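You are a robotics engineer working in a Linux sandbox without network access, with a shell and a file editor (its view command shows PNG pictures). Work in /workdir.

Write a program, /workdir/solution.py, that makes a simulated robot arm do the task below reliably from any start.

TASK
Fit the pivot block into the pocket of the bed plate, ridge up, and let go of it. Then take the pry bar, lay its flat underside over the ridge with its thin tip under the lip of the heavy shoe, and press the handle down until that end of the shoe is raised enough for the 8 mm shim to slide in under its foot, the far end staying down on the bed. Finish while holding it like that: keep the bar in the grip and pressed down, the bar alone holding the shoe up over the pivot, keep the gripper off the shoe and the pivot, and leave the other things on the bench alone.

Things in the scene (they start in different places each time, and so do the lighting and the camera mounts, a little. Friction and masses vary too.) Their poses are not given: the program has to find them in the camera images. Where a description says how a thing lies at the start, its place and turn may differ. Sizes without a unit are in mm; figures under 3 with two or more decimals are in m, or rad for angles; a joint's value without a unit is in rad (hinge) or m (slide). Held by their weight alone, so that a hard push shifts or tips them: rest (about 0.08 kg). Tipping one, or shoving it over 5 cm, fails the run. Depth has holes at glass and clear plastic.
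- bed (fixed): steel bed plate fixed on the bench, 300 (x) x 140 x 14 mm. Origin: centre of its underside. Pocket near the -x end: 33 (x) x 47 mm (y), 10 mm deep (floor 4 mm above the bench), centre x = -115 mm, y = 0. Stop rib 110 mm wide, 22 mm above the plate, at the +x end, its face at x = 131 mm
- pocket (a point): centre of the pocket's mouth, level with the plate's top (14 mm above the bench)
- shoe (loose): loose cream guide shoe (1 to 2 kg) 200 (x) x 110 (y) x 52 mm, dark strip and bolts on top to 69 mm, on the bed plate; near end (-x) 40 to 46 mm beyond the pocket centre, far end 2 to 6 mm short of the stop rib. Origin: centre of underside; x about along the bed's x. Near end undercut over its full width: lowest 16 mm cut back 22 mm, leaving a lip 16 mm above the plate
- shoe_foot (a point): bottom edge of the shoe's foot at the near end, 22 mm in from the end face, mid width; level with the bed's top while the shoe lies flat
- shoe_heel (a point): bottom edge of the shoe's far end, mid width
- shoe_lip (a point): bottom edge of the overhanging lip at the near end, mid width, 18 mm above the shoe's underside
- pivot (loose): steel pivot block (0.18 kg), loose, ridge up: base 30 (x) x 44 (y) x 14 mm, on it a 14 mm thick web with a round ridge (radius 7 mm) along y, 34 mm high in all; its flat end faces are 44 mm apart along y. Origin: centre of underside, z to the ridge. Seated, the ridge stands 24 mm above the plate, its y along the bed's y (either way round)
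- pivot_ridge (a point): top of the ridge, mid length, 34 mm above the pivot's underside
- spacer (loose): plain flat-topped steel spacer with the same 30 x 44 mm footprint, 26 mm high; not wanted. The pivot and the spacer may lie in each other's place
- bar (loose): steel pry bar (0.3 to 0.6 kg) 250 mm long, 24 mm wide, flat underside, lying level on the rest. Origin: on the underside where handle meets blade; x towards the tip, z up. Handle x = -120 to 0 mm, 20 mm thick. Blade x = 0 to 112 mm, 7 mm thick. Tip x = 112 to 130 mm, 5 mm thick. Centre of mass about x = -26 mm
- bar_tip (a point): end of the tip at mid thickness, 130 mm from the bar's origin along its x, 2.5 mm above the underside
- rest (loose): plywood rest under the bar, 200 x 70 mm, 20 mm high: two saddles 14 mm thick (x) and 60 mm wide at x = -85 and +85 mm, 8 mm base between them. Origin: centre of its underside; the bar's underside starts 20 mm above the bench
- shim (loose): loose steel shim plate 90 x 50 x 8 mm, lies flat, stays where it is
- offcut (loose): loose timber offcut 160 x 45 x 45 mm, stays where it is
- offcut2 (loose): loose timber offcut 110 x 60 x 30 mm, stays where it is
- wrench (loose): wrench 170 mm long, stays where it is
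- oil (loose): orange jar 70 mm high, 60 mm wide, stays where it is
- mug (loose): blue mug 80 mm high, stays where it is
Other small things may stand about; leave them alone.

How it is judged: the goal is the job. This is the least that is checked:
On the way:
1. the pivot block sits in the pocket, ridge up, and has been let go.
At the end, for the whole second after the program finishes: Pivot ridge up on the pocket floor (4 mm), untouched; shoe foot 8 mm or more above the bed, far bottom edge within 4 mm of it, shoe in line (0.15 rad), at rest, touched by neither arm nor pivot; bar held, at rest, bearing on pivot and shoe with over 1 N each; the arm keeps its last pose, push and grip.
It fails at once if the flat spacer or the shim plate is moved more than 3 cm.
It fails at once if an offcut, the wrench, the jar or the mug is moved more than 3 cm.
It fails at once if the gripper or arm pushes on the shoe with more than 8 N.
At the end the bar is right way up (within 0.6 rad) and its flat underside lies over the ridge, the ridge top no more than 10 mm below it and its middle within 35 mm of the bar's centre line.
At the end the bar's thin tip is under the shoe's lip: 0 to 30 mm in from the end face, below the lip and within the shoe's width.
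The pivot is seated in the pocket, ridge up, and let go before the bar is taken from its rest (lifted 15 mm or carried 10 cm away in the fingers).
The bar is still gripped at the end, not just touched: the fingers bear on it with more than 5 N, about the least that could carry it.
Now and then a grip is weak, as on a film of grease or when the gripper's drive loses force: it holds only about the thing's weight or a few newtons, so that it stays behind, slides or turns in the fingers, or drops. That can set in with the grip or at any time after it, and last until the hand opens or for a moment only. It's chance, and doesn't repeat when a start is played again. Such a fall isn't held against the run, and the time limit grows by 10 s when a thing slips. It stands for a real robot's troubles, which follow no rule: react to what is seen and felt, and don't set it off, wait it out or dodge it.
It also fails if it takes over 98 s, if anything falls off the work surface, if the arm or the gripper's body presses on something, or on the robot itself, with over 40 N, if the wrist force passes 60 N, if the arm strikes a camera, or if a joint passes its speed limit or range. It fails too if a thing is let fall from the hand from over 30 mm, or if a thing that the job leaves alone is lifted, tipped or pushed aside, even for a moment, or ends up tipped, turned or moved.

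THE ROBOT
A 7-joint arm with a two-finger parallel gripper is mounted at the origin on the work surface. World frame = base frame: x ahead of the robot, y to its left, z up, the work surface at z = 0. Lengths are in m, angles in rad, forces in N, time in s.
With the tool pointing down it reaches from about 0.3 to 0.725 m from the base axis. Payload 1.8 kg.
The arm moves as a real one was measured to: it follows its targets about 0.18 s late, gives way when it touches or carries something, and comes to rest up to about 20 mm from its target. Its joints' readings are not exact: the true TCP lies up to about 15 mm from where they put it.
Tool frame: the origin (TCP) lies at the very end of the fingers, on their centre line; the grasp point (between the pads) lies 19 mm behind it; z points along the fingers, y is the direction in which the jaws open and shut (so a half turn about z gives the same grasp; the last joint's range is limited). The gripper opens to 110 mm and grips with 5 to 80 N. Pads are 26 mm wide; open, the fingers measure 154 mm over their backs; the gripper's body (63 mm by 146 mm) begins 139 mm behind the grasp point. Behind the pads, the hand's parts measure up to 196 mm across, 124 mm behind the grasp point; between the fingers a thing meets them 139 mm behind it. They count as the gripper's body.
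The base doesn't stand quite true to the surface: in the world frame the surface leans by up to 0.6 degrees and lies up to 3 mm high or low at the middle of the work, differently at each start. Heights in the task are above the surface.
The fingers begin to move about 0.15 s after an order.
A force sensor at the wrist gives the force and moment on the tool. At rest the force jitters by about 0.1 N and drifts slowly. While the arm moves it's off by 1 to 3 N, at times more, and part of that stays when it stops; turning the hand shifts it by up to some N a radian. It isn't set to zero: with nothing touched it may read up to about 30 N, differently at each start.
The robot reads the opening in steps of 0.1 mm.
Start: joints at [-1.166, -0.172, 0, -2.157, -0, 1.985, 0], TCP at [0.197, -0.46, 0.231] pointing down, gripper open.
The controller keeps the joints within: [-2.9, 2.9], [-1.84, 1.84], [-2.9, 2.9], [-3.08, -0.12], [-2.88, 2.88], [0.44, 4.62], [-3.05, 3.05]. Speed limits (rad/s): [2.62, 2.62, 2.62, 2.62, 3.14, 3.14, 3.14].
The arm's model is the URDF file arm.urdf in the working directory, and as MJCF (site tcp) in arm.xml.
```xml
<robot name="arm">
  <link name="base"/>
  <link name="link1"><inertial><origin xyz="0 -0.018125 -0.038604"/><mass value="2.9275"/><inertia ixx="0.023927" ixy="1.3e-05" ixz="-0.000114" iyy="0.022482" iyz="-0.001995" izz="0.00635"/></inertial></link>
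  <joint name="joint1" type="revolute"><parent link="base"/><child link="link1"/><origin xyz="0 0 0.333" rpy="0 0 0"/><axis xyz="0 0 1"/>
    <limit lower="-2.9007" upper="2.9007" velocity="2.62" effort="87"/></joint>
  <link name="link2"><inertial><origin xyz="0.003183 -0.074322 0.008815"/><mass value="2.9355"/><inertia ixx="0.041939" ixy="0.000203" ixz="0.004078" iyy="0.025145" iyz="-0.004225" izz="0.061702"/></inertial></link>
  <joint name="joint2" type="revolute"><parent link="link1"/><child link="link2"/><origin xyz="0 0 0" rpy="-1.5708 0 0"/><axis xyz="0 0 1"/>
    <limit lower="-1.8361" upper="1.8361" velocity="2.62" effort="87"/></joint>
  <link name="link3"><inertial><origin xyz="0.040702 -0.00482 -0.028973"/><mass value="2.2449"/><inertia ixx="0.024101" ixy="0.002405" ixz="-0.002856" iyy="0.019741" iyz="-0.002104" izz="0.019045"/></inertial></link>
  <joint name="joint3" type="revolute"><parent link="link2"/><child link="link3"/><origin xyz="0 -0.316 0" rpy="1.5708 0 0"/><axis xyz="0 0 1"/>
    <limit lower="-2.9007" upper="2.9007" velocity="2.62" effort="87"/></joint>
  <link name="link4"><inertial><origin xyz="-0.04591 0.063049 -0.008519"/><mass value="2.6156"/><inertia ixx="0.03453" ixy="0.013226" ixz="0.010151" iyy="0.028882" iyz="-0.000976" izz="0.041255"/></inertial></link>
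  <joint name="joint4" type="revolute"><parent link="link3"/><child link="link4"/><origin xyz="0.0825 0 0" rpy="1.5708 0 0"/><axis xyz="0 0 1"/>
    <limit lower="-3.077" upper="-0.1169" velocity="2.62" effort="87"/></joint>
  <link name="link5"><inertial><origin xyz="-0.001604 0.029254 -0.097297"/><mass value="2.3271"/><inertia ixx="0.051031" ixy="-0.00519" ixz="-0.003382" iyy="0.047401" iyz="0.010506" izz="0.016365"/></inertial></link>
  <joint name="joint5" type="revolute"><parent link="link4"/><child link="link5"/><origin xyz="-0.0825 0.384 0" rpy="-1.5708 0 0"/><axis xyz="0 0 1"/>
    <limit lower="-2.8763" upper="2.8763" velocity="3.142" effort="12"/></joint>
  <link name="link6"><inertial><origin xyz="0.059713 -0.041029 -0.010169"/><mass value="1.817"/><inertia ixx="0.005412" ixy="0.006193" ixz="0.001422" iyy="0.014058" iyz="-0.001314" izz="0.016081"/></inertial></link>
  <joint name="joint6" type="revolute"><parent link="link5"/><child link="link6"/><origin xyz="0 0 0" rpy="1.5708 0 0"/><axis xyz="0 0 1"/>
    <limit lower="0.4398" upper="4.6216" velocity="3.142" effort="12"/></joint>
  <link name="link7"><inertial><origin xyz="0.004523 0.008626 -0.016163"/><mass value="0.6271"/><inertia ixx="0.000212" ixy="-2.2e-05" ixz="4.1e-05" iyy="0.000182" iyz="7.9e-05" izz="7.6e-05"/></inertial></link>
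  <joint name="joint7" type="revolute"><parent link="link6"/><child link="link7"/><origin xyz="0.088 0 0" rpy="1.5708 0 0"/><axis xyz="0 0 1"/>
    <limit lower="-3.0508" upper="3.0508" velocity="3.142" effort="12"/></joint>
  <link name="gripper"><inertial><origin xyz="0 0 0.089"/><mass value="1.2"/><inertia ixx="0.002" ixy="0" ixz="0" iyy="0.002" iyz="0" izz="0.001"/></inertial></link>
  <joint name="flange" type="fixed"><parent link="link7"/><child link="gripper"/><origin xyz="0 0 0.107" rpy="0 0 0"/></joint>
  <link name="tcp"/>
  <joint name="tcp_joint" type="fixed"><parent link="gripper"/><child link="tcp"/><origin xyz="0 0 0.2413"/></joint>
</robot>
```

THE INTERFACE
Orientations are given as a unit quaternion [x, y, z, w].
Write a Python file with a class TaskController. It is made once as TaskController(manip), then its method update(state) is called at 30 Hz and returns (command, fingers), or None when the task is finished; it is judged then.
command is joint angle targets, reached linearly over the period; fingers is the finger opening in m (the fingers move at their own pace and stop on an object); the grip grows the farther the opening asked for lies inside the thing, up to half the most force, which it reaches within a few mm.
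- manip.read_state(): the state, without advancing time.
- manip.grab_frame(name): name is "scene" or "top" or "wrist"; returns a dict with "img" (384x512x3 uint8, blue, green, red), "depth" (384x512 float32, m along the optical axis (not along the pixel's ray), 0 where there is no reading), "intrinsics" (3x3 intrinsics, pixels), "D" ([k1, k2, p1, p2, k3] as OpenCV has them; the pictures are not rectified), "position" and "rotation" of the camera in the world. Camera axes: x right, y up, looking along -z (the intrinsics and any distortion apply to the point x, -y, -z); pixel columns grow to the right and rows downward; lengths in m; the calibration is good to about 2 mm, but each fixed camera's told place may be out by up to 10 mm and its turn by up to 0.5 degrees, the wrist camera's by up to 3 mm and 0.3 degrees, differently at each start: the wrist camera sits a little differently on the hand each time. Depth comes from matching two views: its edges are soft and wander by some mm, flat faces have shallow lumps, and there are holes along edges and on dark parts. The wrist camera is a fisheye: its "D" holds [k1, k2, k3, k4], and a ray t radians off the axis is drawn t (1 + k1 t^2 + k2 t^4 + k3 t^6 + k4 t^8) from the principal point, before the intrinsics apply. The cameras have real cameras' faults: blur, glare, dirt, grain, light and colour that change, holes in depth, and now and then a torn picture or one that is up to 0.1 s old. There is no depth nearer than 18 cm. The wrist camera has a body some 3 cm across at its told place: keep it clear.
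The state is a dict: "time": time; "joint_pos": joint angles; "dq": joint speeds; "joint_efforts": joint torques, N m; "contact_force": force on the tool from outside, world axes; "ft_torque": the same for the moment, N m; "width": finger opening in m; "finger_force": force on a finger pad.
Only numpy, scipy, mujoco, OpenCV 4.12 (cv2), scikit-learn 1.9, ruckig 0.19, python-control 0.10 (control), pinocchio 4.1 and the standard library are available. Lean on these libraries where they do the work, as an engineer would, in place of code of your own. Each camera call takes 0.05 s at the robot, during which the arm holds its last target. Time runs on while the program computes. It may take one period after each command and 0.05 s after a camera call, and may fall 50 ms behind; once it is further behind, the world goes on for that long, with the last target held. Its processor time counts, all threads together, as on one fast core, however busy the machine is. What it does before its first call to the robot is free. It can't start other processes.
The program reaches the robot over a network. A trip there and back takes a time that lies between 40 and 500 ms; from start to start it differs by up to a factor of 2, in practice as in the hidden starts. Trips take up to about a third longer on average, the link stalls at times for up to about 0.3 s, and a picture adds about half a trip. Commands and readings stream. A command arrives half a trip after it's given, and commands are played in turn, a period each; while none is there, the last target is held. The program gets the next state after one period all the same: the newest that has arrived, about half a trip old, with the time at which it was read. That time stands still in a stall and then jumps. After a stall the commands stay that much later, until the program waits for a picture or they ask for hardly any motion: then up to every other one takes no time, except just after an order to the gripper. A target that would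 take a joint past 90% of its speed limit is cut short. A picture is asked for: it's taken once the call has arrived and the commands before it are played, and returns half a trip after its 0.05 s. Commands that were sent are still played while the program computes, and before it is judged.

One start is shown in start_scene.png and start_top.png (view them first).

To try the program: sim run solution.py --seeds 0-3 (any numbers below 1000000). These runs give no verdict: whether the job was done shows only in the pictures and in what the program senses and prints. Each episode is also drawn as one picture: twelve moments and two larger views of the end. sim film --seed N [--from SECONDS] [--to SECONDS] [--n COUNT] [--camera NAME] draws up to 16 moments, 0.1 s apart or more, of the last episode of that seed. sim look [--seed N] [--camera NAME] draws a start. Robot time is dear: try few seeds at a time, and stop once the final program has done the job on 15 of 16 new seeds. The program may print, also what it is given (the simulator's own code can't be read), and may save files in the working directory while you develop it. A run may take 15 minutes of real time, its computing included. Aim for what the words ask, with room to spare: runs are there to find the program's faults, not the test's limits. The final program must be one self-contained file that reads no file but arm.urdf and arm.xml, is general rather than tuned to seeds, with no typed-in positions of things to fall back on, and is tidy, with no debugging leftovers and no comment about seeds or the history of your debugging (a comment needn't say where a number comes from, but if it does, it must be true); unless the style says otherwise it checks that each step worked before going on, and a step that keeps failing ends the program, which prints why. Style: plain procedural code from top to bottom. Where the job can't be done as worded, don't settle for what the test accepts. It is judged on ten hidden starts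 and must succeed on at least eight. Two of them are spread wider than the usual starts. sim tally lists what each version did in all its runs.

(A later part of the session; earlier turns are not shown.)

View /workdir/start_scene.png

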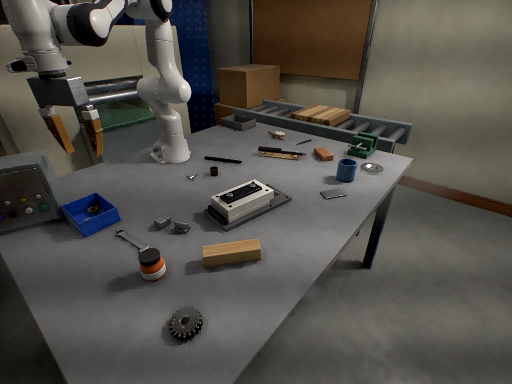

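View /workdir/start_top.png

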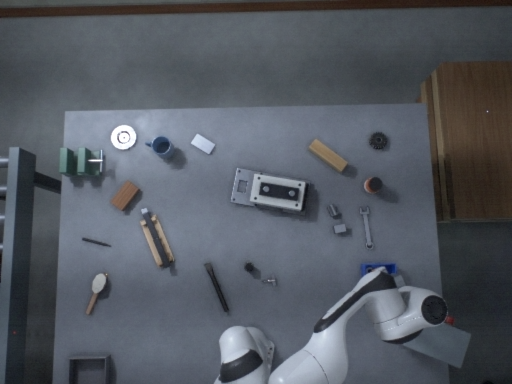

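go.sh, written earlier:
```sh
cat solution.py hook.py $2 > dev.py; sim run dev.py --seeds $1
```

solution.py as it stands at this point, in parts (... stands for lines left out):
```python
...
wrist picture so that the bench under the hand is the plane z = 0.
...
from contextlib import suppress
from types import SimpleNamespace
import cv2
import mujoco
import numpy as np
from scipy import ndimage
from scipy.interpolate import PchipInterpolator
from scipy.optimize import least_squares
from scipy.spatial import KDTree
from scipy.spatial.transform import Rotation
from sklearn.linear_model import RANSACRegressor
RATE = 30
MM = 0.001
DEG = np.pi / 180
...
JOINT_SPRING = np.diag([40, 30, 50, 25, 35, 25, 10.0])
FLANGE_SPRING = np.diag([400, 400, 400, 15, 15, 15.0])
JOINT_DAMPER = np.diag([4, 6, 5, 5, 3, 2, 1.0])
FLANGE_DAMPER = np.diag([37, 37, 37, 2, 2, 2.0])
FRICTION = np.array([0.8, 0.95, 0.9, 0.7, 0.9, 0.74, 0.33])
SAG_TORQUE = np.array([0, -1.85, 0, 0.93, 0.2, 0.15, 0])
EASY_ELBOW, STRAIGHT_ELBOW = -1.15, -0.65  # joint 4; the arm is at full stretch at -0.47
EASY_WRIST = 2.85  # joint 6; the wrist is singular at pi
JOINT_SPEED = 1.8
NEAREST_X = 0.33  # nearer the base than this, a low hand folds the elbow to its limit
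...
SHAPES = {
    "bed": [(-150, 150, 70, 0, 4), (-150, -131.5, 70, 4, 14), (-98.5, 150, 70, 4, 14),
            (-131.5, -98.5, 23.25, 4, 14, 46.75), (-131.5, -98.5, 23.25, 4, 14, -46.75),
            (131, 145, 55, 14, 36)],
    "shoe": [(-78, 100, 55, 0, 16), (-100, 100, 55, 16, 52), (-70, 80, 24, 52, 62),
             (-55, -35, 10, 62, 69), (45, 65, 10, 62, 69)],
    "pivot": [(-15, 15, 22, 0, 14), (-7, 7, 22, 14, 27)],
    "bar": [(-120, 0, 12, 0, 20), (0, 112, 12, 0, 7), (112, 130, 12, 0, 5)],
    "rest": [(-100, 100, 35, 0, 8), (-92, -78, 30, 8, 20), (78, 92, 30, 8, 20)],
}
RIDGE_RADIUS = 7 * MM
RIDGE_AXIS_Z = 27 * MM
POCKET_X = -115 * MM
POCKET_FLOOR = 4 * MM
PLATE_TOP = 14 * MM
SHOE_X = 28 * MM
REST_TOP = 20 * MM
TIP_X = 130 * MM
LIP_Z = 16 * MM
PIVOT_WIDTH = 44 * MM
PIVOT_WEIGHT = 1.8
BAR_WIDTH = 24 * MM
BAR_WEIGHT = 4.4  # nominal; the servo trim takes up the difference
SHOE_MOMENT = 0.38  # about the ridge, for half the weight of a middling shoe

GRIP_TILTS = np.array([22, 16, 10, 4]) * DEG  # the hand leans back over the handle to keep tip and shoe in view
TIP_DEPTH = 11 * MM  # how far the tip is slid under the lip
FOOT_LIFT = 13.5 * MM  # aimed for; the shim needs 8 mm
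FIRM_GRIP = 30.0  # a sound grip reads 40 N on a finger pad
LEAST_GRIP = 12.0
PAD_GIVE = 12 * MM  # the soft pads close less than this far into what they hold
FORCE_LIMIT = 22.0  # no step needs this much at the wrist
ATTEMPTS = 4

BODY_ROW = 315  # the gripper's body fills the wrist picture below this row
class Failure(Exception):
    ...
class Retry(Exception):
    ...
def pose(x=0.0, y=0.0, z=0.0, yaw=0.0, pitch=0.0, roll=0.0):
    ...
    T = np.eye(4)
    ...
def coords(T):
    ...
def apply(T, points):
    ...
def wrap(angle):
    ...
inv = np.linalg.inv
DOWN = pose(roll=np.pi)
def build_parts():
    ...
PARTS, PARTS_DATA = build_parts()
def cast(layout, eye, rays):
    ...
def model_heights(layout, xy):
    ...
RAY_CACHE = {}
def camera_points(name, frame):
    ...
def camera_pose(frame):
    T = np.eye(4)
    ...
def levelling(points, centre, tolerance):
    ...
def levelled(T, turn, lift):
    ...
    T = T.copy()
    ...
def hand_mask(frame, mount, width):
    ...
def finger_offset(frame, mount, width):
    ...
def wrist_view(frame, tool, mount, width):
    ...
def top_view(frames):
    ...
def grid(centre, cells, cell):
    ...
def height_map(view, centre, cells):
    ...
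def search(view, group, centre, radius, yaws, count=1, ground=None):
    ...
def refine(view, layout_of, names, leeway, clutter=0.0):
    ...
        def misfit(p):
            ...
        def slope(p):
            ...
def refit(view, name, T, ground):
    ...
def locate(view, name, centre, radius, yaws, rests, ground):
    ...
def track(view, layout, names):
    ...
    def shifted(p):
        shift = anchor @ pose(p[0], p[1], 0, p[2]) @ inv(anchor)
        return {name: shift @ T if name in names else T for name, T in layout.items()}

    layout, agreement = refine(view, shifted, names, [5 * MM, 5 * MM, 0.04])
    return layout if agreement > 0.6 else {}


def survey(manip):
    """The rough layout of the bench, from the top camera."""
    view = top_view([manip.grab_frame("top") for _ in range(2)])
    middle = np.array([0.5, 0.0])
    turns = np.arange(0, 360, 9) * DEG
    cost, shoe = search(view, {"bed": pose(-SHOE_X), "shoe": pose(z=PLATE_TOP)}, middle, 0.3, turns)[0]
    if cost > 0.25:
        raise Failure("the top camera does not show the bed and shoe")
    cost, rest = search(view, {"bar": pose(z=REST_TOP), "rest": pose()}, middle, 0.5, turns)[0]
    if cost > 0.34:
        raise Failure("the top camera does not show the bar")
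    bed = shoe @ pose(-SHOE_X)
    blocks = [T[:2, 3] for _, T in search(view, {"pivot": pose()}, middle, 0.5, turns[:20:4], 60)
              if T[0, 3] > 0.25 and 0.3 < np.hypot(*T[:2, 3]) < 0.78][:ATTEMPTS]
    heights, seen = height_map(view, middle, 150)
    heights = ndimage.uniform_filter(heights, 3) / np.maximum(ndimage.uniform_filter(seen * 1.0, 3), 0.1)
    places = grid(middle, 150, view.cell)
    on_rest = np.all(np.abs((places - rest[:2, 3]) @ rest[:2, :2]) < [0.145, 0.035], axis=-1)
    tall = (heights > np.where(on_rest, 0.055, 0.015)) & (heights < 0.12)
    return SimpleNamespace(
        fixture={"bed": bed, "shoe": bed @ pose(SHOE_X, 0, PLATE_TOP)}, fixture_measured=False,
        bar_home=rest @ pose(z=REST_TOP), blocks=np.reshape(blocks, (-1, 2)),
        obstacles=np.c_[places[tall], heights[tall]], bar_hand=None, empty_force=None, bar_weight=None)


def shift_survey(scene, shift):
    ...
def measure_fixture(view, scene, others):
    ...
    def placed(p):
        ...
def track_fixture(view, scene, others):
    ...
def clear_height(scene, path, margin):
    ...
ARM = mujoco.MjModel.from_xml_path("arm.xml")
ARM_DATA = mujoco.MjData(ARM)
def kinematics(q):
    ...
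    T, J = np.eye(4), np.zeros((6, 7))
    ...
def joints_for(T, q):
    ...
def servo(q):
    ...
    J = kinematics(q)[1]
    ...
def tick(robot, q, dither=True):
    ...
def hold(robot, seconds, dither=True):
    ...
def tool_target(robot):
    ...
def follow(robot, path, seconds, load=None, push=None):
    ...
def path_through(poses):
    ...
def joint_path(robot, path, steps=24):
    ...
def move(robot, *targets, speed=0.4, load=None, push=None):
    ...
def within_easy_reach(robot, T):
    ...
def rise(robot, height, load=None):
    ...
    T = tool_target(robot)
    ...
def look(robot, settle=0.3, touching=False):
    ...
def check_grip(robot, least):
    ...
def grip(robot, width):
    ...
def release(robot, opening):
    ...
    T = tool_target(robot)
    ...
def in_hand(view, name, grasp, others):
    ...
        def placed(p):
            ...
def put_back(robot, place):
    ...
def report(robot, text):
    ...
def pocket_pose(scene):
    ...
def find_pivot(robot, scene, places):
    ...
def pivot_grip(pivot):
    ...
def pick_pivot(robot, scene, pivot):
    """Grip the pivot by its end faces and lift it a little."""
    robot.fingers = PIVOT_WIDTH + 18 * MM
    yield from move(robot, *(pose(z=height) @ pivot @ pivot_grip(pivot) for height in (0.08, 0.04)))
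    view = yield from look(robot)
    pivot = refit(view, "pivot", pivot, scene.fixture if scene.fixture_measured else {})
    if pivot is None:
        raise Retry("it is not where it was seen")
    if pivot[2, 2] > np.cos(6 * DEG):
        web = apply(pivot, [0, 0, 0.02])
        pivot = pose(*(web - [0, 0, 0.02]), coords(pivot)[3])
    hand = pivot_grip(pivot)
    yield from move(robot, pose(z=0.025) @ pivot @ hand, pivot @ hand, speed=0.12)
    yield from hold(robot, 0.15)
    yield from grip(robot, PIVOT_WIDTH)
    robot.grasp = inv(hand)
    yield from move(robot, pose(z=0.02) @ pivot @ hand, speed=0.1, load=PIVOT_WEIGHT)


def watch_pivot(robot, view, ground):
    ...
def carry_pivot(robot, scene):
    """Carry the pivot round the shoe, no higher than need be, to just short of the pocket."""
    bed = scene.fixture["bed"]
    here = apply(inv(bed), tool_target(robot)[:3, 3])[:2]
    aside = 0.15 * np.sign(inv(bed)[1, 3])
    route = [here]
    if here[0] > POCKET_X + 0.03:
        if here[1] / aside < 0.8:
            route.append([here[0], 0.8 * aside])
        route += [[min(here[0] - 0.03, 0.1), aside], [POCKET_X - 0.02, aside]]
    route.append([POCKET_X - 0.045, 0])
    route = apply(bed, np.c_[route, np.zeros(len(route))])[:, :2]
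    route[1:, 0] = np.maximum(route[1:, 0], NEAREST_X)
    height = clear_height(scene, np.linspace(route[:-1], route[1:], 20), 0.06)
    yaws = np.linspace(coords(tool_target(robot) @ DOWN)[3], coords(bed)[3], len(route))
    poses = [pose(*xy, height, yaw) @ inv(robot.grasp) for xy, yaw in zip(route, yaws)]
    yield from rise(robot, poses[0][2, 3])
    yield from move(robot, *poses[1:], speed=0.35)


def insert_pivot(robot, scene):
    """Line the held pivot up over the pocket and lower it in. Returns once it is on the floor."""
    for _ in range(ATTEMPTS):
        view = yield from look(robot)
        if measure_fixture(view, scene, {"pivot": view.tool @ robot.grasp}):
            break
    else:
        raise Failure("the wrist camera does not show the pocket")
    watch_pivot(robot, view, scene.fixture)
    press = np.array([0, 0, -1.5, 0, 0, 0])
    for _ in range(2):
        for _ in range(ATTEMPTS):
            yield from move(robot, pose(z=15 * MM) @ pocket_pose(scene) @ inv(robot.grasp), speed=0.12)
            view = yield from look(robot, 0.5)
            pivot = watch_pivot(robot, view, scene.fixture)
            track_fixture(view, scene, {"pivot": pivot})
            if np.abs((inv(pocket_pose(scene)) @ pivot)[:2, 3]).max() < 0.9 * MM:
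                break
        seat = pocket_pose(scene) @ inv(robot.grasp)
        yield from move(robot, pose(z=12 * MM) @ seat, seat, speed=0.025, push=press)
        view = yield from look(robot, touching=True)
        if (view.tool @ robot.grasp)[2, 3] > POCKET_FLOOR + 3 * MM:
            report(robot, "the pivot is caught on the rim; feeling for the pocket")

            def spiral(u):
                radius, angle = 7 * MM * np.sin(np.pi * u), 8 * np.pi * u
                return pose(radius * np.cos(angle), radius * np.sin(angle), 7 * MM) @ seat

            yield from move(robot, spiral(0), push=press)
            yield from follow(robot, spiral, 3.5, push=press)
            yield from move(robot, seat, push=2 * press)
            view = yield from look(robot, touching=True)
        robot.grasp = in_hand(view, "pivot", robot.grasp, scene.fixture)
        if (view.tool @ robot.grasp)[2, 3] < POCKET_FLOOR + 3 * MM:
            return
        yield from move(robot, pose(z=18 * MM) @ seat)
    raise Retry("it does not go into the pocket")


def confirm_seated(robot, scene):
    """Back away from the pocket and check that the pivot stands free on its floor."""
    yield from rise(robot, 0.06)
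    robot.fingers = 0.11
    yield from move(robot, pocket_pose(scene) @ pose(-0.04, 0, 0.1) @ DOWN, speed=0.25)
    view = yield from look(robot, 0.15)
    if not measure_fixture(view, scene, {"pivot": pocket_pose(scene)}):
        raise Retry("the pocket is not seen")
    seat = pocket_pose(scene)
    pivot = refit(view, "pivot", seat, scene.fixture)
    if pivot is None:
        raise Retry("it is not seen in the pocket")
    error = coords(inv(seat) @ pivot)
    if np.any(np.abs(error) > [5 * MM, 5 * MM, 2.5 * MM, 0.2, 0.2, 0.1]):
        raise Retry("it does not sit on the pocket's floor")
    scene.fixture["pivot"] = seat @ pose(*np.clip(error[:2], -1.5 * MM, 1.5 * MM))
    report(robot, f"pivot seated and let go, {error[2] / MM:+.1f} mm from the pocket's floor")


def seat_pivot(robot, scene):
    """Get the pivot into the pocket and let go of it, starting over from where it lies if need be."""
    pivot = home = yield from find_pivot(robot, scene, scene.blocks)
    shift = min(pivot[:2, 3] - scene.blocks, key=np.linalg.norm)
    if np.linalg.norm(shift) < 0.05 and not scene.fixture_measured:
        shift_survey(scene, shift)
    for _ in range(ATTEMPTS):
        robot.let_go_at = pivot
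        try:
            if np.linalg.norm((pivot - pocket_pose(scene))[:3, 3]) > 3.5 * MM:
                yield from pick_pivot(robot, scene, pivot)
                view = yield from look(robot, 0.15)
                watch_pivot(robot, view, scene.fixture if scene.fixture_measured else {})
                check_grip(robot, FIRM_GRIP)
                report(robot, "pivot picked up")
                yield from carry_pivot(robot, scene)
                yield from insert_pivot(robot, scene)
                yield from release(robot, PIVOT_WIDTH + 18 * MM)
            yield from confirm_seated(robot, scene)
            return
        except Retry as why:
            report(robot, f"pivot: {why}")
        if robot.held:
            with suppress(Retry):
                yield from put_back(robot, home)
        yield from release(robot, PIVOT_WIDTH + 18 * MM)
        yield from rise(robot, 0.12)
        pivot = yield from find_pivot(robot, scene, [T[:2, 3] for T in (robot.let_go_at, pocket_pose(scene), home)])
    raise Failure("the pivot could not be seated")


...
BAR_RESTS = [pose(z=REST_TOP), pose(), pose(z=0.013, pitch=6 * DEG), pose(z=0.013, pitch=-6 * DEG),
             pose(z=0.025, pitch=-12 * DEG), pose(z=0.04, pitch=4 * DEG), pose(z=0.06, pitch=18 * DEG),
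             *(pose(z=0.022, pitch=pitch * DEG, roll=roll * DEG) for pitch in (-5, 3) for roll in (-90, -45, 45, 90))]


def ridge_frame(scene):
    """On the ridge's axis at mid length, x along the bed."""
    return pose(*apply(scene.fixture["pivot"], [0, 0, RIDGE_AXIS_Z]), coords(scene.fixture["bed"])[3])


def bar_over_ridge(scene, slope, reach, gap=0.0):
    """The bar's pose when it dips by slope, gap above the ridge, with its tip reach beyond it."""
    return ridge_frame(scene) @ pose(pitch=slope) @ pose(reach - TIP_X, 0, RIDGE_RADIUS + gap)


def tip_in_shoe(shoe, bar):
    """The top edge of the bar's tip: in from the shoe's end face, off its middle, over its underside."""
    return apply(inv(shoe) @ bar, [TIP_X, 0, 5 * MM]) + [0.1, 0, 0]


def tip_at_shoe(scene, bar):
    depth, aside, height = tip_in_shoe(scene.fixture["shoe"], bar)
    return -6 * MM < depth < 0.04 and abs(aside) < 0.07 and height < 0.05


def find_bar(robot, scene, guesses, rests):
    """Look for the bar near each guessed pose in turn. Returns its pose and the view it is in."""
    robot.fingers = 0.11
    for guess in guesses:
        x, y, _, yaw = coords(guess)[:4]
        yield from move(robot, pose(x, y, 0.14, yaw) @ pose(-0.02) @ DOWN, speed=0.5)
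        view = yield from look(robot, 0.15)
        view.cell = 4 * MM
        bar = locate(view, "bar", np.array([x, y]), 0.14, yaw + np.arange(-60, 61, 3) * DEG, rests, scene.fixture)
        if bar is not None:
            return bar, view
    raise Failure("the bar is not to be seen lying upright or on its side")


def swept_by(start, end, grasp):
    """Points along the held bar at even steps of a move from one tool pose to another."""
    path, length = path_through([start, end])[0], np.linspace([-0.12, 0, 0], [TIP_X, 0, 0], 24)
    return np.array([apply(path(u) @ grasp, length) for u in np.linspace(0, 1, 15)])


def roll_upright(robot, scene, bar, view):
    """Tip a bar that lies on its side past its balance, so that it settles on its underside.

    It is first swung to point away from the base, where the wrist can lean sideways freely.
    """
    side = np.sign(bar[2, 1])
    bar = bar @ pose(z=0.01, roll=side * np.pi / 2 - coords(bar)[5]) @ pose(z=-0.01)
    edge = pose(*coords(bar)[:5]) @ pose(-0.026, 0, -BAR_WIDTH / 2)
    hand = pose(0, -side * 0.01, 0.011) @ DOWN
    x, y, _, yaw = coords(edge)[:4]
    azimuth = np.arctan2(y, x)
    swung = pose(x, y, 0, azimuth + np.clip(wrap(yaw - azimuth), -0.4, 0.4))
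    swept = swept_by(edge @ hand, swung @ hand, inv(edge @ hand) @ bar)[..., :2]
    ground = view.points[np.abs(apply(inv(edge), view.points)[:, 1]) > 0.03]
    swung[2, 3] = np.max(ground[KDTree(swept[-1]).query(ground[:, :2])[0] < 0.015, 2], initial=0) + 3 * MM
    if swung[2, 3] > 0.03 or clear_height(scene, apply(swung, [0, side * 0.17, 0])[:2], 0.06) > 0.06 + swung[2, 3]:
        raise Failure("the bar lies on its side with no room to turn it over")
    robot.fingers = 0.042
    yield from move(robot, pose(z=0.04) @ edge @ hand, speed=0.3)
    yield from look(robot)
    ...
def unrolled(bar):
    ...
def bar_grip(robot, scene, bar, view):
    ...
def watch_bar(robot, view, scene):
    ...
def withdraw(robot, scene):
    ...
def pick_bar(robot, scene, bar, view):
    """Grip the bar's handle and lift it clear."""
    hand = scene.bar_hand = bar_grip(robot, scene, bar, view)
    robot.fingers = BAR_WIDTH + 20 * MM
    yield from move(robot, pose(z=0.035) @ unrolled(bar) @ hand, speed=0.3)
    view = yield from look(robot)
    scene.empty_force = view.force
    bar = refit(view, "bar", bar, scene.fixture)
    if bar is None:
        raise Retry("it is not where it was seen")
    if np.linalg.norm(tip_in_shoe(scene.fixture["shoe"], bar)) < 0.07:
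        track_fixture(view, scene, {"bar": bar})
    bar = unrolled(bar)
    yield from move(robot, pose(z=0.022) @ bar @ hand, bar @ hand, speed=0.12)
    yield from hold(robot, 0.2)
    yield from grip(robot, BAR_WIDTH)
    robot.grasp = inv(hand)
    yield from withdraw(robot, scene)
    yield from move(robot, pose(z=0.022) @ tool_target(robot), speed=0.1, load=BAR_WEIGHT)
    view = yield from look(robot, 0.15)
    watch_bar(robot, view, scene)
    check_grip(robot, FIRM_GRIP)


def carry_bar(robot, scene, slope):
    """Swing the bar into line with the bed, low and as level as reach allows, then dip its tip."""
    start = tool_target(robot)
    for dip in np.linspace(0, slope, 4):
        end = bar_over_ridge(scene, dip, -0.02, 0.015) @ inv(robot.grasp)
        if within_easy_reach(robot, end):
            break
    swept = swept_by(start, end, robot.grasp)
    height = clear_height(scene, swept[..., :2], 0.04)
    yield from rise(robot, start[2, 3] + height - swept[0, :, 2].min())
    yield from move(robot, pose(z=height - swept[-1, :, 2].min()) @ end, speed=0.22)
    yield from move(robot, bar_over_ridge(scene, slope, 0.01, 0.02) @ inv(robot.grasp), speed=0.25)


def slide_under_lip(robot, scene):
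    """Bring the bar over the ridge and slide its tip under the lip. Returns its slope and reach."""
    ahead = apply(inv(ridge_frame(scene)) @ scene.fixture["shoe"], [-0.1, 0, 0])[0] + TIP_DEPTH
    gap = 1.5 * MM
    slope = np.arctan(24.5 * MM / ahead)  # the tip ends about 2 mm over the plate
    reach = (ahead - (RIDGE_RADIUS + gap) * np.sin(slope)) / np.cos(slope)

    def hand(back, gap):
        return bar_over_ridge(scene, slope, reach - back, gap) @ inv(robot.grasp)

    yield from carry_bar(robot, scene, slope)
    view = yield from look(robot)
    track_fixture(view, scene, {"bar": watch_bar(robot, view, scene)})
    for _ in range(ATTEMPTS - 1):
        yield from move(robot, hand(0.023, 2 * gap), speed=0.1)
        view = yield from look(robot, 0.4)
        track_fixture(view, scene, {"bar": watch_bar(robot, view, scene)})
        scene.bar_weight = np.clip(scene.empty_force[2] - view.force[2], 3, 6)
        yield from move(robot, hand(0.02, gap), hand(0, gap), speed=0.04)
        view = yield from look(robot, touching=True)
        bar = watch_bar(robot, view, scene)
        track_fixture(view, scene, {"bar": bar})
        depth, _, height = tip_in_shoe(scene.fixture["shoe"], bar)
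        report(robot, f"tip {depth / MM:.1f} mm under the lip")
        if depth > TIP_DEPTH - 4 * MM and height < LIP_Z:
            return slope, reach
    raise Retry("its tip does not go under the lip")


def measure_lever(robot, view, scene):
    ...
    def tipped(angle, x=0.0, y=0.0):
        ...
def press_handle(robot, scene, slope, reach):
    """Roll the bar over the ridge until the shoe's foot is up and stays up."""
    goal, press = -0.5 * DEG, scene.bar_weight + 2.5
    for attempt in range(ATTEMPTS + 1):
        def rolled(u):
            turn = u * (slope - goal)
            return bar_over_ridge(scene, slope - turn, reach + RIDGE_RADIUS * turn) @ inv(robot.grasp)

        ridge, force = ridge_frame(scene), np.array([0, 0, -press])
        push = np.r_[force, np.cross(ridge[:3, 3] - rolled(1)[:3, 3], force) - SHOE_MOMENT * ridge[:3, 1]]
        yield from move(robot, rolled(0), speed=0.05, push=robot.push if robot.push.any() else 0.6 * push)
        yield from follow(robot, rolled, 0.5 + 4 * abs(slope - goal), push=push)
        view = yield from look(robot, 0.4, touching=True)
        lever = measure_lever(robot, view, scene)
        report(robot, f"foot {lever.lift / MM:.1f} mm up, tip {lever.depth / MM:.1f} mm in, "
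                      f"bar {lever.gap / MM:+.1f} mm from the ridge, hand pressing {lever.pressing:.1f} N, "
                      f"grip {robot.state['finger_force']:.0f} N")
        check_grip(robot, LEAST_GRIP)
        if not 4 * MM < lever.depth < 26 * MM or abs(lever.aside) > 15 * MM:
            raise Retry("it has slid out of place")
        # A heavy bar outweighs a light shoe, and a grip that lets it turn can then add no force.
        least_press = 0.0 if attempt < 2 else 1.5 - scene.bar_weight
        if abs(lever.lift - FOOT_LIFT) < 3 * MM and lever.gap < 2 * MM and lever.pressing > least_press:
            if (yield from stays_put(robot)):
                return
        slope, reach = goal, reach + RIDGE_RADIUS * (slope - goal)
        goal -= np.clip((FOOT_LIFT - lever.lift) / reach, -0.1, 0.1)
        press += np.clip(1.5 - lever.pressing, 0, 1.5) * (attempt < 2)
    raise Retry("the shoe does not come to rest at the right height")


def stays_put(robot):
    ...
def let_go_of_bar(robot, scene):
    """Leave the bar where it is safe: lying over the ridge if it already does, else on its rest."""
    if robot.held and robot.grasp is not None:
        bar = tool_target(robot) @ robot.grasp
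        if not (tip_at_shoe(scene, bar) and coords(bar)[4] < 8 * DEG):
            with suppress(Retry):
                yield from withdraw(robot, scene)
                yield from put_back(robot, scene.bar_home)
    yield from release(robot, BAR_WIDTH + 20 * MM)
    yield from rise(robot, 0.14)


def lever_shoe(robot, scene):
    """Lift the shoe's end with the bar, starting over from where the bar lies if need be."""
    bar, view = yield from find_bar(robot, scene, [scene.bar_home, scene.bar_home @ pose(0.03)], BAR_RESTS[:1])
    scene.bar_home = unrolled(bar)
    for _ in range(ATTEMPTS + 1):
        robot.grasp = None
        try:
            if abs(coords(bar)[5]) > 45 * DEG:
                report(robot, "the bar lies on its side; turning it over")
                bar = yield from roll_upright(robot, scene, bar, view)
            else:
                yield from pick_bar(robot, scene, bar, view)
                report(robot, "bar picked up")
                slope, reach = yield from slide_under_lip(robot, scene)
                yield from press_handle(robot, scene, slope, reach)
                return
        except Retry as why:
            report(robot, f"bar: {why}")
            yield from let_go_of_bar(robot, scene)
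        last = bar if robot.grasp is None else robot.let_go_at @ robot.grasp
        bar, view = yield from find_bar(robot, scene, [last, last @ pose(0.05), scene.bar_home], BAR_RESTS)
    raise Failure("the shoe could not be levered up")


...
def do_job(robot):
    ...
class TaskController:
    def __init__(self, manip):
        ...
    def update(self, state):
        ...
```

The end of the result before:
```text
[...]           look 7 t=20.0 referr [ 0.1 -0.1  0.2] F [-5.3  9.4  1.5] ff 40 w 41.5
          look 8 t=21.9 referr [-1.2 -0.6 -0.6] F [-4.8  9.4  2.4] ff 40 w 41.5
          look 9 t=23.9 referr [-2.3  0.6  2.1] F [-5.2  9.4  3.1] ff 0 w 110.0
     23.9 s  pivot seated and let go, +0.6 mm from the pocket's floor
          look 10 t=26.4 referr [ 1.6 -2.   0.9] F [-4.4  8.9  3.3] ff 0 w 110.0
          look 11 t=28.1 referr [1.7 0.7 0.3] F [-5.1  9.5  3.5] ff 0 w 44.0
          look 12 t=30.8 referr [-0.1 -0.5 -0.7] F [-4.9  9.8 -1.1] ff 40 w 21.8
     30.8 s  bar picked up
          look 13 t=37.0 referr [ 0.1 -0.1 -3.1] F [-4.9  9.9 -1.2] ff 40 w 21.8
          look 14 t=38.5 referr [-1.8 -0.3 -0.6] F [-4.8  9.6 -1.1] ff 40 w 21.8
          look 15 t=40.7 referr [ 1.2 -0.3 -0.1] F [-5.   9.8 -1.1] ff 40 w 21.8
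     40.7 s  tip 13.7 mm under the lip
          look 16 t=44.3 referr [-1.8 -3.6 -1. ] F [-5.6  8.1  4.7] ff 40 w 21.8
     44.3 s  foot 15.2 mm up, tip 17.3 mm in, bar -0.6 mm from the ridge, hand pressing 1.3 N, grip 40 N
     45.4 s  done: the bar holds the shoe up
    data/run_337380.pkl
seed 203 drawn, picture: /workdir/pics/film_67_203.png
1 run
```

```bash
cd /workdir; cp data/run_337380.pkl data/mug203.pkl; cat > t9.py <<'E'
import pickle,sys
from solution import *
import matplotlib; matplotlib.use('Agg'); import matplotlib.pyplot as plt
log,fr,top=pickle.load(open('data/mug203.pkl','rb'))
fig,ax=plt.subplots(2,3,figsize=(21,13)); ax=ax.ravel()
for a,i in zip(ax,(3,9,10,12,13,16)):
    f=fr[i]; v=wrist_view(f['frame'],f['tool'],f['mount'],f['width']); lay={}
    for g in fr[:i+1]:
        for n,l,_ in g['fits']: lay.update(l)
    P=apply(inv(lay['bed']@pose(POCKET_X)),v.points)*1e3; P=P[P[:,2]>5]; P=P[np.argsort(P[:,2])]
    a.scatter(P[:,0],P[:,1],c=P[:,2],s=2,vmin=0,vmax=90,cmap='turbo'); a.set_xlim(-330,100); a.set_ylim(-170,200); a.set_aspect(1); a.grid(); a.set_title(i)
    a.plot([60,-191,-191,60],[12,12,-12,-12],'k')
plt.tight_layout(); plt.savefig('m.png',dpi=80)
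E
python t9.py
```

View /workdir/m.png

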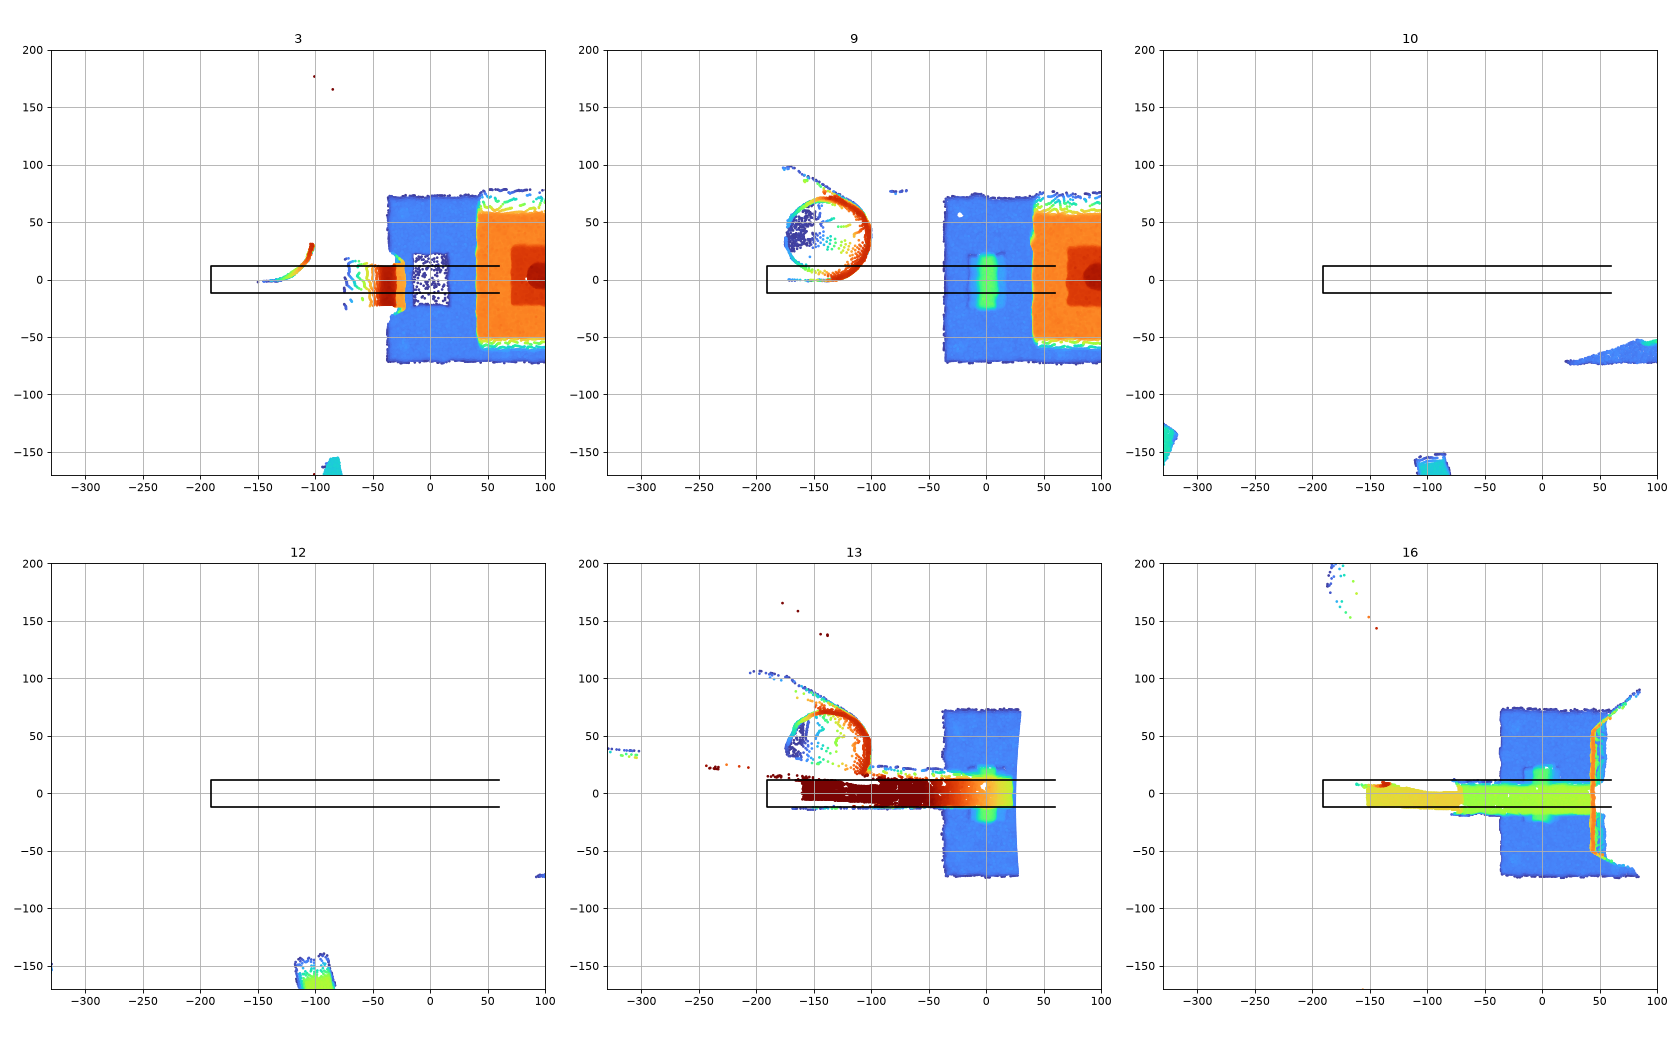

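```bash
cd /workdir; python - <<'E'
exec(open('ed.py').read())
rep('''    heights = ndimage.uniform_filter(heights, 3) / np.maximum(ndimage.uniform_filter(seen * 1.0, 3), 0.1)
    places = grid(middle, 150, view.cell)
    on_rest = np.all(np.abs((places - rest[:2, 3]) @ rest[:2, :2]) < [0.145, 0.035], axis=-1)
    tall = (heights > np.where(on_rest, 0.055, 0.015)) & (heights < 0.12)
''','''    smooth = ndimage.uniform_filter(heights, 3) / np.maximum(ndimage.uniform_filter(seen * 1.0, 3), 0.1)
    heights = np.where(smooth > 0.04, np.maximum(heights, smooth), smooth)  # smoothing would lower thin rims
    points = np.dstack([grid(middle, 150, view.cell), heights]).reshape(-1, 3)
''')
rep("obstacles=np.c_[places[tall], heights[tall]], bar_hand=None, empty_force=None, bar_weight=None)",
    "obstacles=obstacles_among(points, rest),\n        slant=0.0, offset=0.0, bar_hand=None, empty_force=None, bar_weight=None)")
rep("def survey(manip):",'''def obstacles_among(points, bar):
    """The points on things that stand on the bench, leaving out the bar on its rest."""
    on_bar = np.all(np.abs(apply(inv(bar), points)[:, :2]) < [0.145, 0.035], axis=1)
    return points[(points[:, 2] > np.where(on_bar, 0.055, 0.015)) & (points[:, 2] < 0.12)]


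def survey(manip):''')
between('def bar_over_ridge','def tip_in_shoe','''def bar_over_ridge(scene, slope, reach, gap=0.0):
    """The bar's pose when it dips by slope, gap above the ridge, with its tip reach beyond it.

    It crosses the ridge at the scene's slant and offset, its underside flat on the ridge's length.
    """
    crossing = ridge_frame(scene) @ pose(pitch=slope) @ pose(0, scene.offset, RIDGE_RADIUS + gap, scene.slant)
    return crossing @ pose(reach / np.cos(scene.slant) - TIP_X)


def look_behind_pivot(robot, scene):
    """Look at the bench where the handle will come down. Returns its points and the ridge's frame."""
    x, y, _ = apply(ridge_frame(scene), [-0.13, 0, 0])
    radius = np.clip(np.hypot(x, y) - 0.09, NEAREST_X, 0.64)
    yield from move(robot, pose(yaw=np.arctan2(y, x)) @ pose(radius, 0, 0.16, -0.4) @ DOWN, speed=0.5)
    view = yield from look(robot, 0.15)
    fixture = track(view, scene.fixture, list(scene.fixture)) or scene.fixture
    points = view.points[(view.points[:, 2] > 0.015)][::2]
    solid = KDTree(points).query(points, k=[8])[0][:, 0] < 5 * MM
    return apply(scene.fixture["bed"] @ inv(fixture["bed"]), points[solid])


def handle_clearance(scene, points):
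    """The least sideways distance from the points to the pressed-down handle and the fingers on it."""
    x, y, z = apply(inv(bar_over_ridge(scene, 0.0, 0.055)), points).T
    up = np.maximum(z, 0)
    to_handle = np.hypot(np.maximum(-0.125 - x, 0), np.maximum(np.abs(y) - BAR_WIDTH / 2, 0))
    to_fingers = np.hypot(np.maximum(np.maximum(-0.05 - 0.4 * up - x, x), 0),
                          np.maximum(np.abs(y) - 0.015 - 0.45 * up, 0))
    return np.min(np.minimum(to_handle, to_fingers)[z > -0.014], initial=np.inf)


def choose_crossing(robot, scene, points):
    """Set how the bar crosses the ridge: as square as neighbouring things and the arm's reach allow."""
    ridge = apply(inv(ridge_frame(scene)), points)
    points = points[(ridge[:, 0] < -0.03) & (np.hypot(ridge[:, 0], ridge[:, 1]) < 0.25)]
    options = []
    for scene.slant in np.arange(-30, 31, 3) * DEG:
        for scene.offset in (-8 * MM, 0.0, 8 * MM):
            room = min(handle_clearance(scene, points), 20 * MM)
            options.append((room - 0.02 * abs(scene.slant) - 0.2 * abs(scene.offset), room, scene.slant, scene.offset))
    upright_hand = pose(-0.021, pitch=-GRIP_TILTS[-1]) @ DOWN
    for _, room, scene.slant, scene.offset in sorted(options, reverse=True):
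        if room > 4 * MM and within_easy_reach(robot, bar_over_ridge(scene, -2 * DEG, 0.055) @ upright_hand):
            report(robot, f"the bar will cross the ridge at a slant of {scene.slant / DEG:.0f} degrees, "
                          f"at least {room / MM:.0f} mm clear of other things")
            return
    raise Failure("there is no room within reach to press the handle down")


''')
rep("Returns its points and the ridge's frame.","Returns the points on things there.")
rep("view.points[(view.points[:, 2] > 0.015)][::2]","view.points[view.points[:, 2] > 0.015][::2]")
rep('''    bar, view = yield from find_bar(robot, scene, [scene.bar_home, scene.bar_home @ pose(0.03)], BAR_RESTS[:1])
    scene.bar_home = unrolled(bar)
''','''    points = yield from look_behind_pivot(robot, scene)
    bar, view = yield from find_bar(robot, scene, [scene.bar_home, scene.bar_home @ pose(0.03)], BAR_RESTS[:1])
    scene.bar_home = unrolled(bar)
    points = obstacles_among(points, scene.bar_home)
    scene.obstacles = np.vstack([scene.obstacles, points])
    choose_crossing(robot, scene, points)
''')
rep('''    height = clear_height(scene, swept[..., :2], 0.04)
    yield from rise(robot, start''','''    under_fingers = swept[:, 7:11, :2]
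    height = max(clear_height(scene, swept[..., :2], 0.035), clear_height(scene, under_fingers, 0.055))
    yield from rise(robot, start''')
rep('''    ahead = apply(inv(ridge_frame(scene)) @ scene.fixture["shoe"], [-0.1, 0, 0])[0] + TIP_DEPTH
    gap = 1.5 * MM
    slope = np.arctan(24.5 * MM / ahead)  # the tip ends about 2 mm over the plate
''','''    skew = BAR_WIDTH / 2 * abs(np.sin(scene.slant))  # how far a slanted tip's corner leads its middle
    wanted, gap = TIP_DEPTH - skew / 2, 1.5 * MM
    end_face = apply(inv(ridge_frame(scene)) @ scene.fixture["shoe"], [-0.1, 0, 0])[0]
    ahead = end_face + wanted
    slope = np.arctan(24.5 * MM / (ahead + skew))  # the tip ends about 2 mm over the plate
''')
rep("hand(0.023, 2 * gap)","hand(0.023 + skew / 2, 2 * gap)")
rep("hand(0.02, gap), hand(0, gap)","hand(0.02 + skew / 2, gap), hand(0, gap)")
rep("depth > TIP_DEPTH - 4 * MM and height < LIP_Z:","depth > wanted - 4 * MM and height < LIP_Z:")
rep("abs(lever.aside) > 15 * MM","abs(lever.aside) > 18 * MM")
rep("    yield from rise(robot, 0.06)\n    robot.fingers = 0.11","    yield from rise(robot, 0.095)\n    robot.fingers = 0.11")
rep("route.append([POCKET_X - 0.045, 0])","route.append([POCKET_X - 0.035, 0])")
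rep('''    press = np.array([0, 0, -1.5, 0, 0, 0])
    for _ in range(2):
        for _ in range(ATTEMPTS):
            yield from move(robot, pose(z=15 * MM) @ pocket_pose(scene) @ inv(robot.grasp), speed=0.12)
''','''    press = np.array([0, 0, -1.5, 0, 0, 0])
    for _ in range(2):
        for _ in range(ATTEMPTS):
            hover = pose(z=15 * MM) @ pocket_pose(scene) @ inv(robot.grasp)
            drop = tool_target(robot)[2, 3] - hover[2, 3]
            via = [pose(z=0.8 * drop) @ hover] if drop > 0.02 else []
            yield from move(robot, *via, hover, speed=0.15)
''')
s=s.replace("PIVOT_WIDTH + 18 * MM","PIVOT_OPENING").replace("BAR_WIDTH + 20 * MM","BAR_OPENING")
rep("FIRM_GRIP = 30.0","PIVOT_OPENING = 58 * MM\nBAR_OPENING = 44 * MM\nFIRM_GRIP = 30.0")
save()
E
cat > diffs.py <<'E'
import sys,subprocess,cv2,numpy as np,re
out=[]
txt=open(sys.argv[1]).read()
for s,T in re.findall(r'seed (\d+): ran \(([\d.]+) s',txt):
    p=subprocess.run(['sim','film','--seed',s,'--from','0','--to',str(float(T)-.1),'--n','2','--camera','scene'],capture_output=True,text=True).stdout.split()[-1]
    im=cv2.imread(p); w=im.shape[1]//2; a,b=im[:,:w],im[:,w:2*w]
    ga,gb=(cv2.cvtColor(x,cv2.COLOR_BGR2GRAY).astype('f4') for x in (a,b))
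    o=np.clip(np.dstack([ga,ga,gb*ga[330:].mean()/gb[330:].mean()])*1.3,0,255).astype('u1')[140:360,110:480]; o=cv2.resize(o,None,fx=1.7,fy=1.7,interpolation=cv2.INTER_CUBIC); cv2.putText(o,s,(5,25),0,.9,(0,255,0),2); out.append(o)
while len(out)%3: out.append(out[0]*0)
cv2.imwrite('m.png',np.vstack([np.hstack(out[i:i+3]) for i in range(0,len(out),3)]))
E
python - <<'E'
import pickle
from solution import *
log,fr,top=pickle.load(open('data/mug203.pkl','rb')); it=iter(top)
sc=survey(SimpleNamespace(grab_frame=lambda n:next(it)))
P=apply(inv(sc.fixture['bed']@pose(POCKET_X)),sc.obstacles); m=np.hypot(P[:,0]+.137,P[:,1]-.035)<.06; print('mug height in top map',P[m,2].max())
E
sh go.sh 203,6,2 > o.txt; grep -v "fit \[" o.txt | grep -v "look \|drawn"; python diffs.py o.txt
```

View /workdir/m.png

```text
mug height in top map 0.06610967554087349
seed 203: ran (44.7 s, 4.22 s of it while the program computed)
  peaks (forces smoothed over 0.04 s; joint_speed as a share of its limit): {'wrist_N': 6.55, 'joint_speed': 0.57}
  printed:
      8.7 s  pivot picked up
     21.1 s  pivot seated and let go, -0.0 mm from the pocket's floor
     25.2 s  the bar will cross the ridge at a slant of 24 degrees, at least 20 mm clear of other things
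     29.7 s  bar picked up
     38.8 s  tip 10.2 mm under the lip
     42.2 s  foot 13.9 mm up, tip 14.1 mm in, bar -0.7 mm from the ridge, hand pressing 1.9 N, grip 40 N
     43.3 s  done: the bar holds the shoe up
    data/run_337380.pkl
seed 6: ran (44.63 s, 4.33 s of it while the program computed)
  peaks (forces smoothed over 0.04 s; joint_speed as a share of its limit): {'wrist_N': 6.55, 'joint_speed': 0.56}
  printed:
      7.7 s  pivot picked up
     20.1 s  pivot seated and let go, +0.1 mm from the pocket's floor
     24.4 s  the bar will cross the ridge at a slant of 0 degrees, at least 20 mm clear of other things
     28.8 s  bar picked up
     38.8 s  tip 12.0 mm under the lip
     42.2 s  foot 15.4 mm up, tip 18.3 mm in, bar -0.7 mm from the ridge, hand pressing 1.4 N, grip 40 N
     43.2 s  done: the bar holds the shoe up
    data/run_351687.pkl
seed 2: ran (43.95 s, 4.28 s of it while the program computed)
  peaks (forces smoothed over 0.04 s; joint_speed as a share of its limit): {'wrist_N': 7.64, 'joint_speed': 0.58}
  printed:
      7.9 s  pivot picked up
     20.3 s  pivot seated and let go, +0.0 mm from the pocket's floor
     24.4 s  the bar will cross the ridge at a slant of -12 degrees, at least 20 mm clear of other things
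     28.7 s  bar picked up
     38.1 s  tip 10.6 mm under the lip
     41.4 s  foot 14.8 mm up, tip 16.7 mm in, bar -0.3 mm from the ridge, hand pressing 1.4 N, grip 40 N
     42.5 s  done: the bar holds the shoe up
    data/run_314052.pkl
3 run
```

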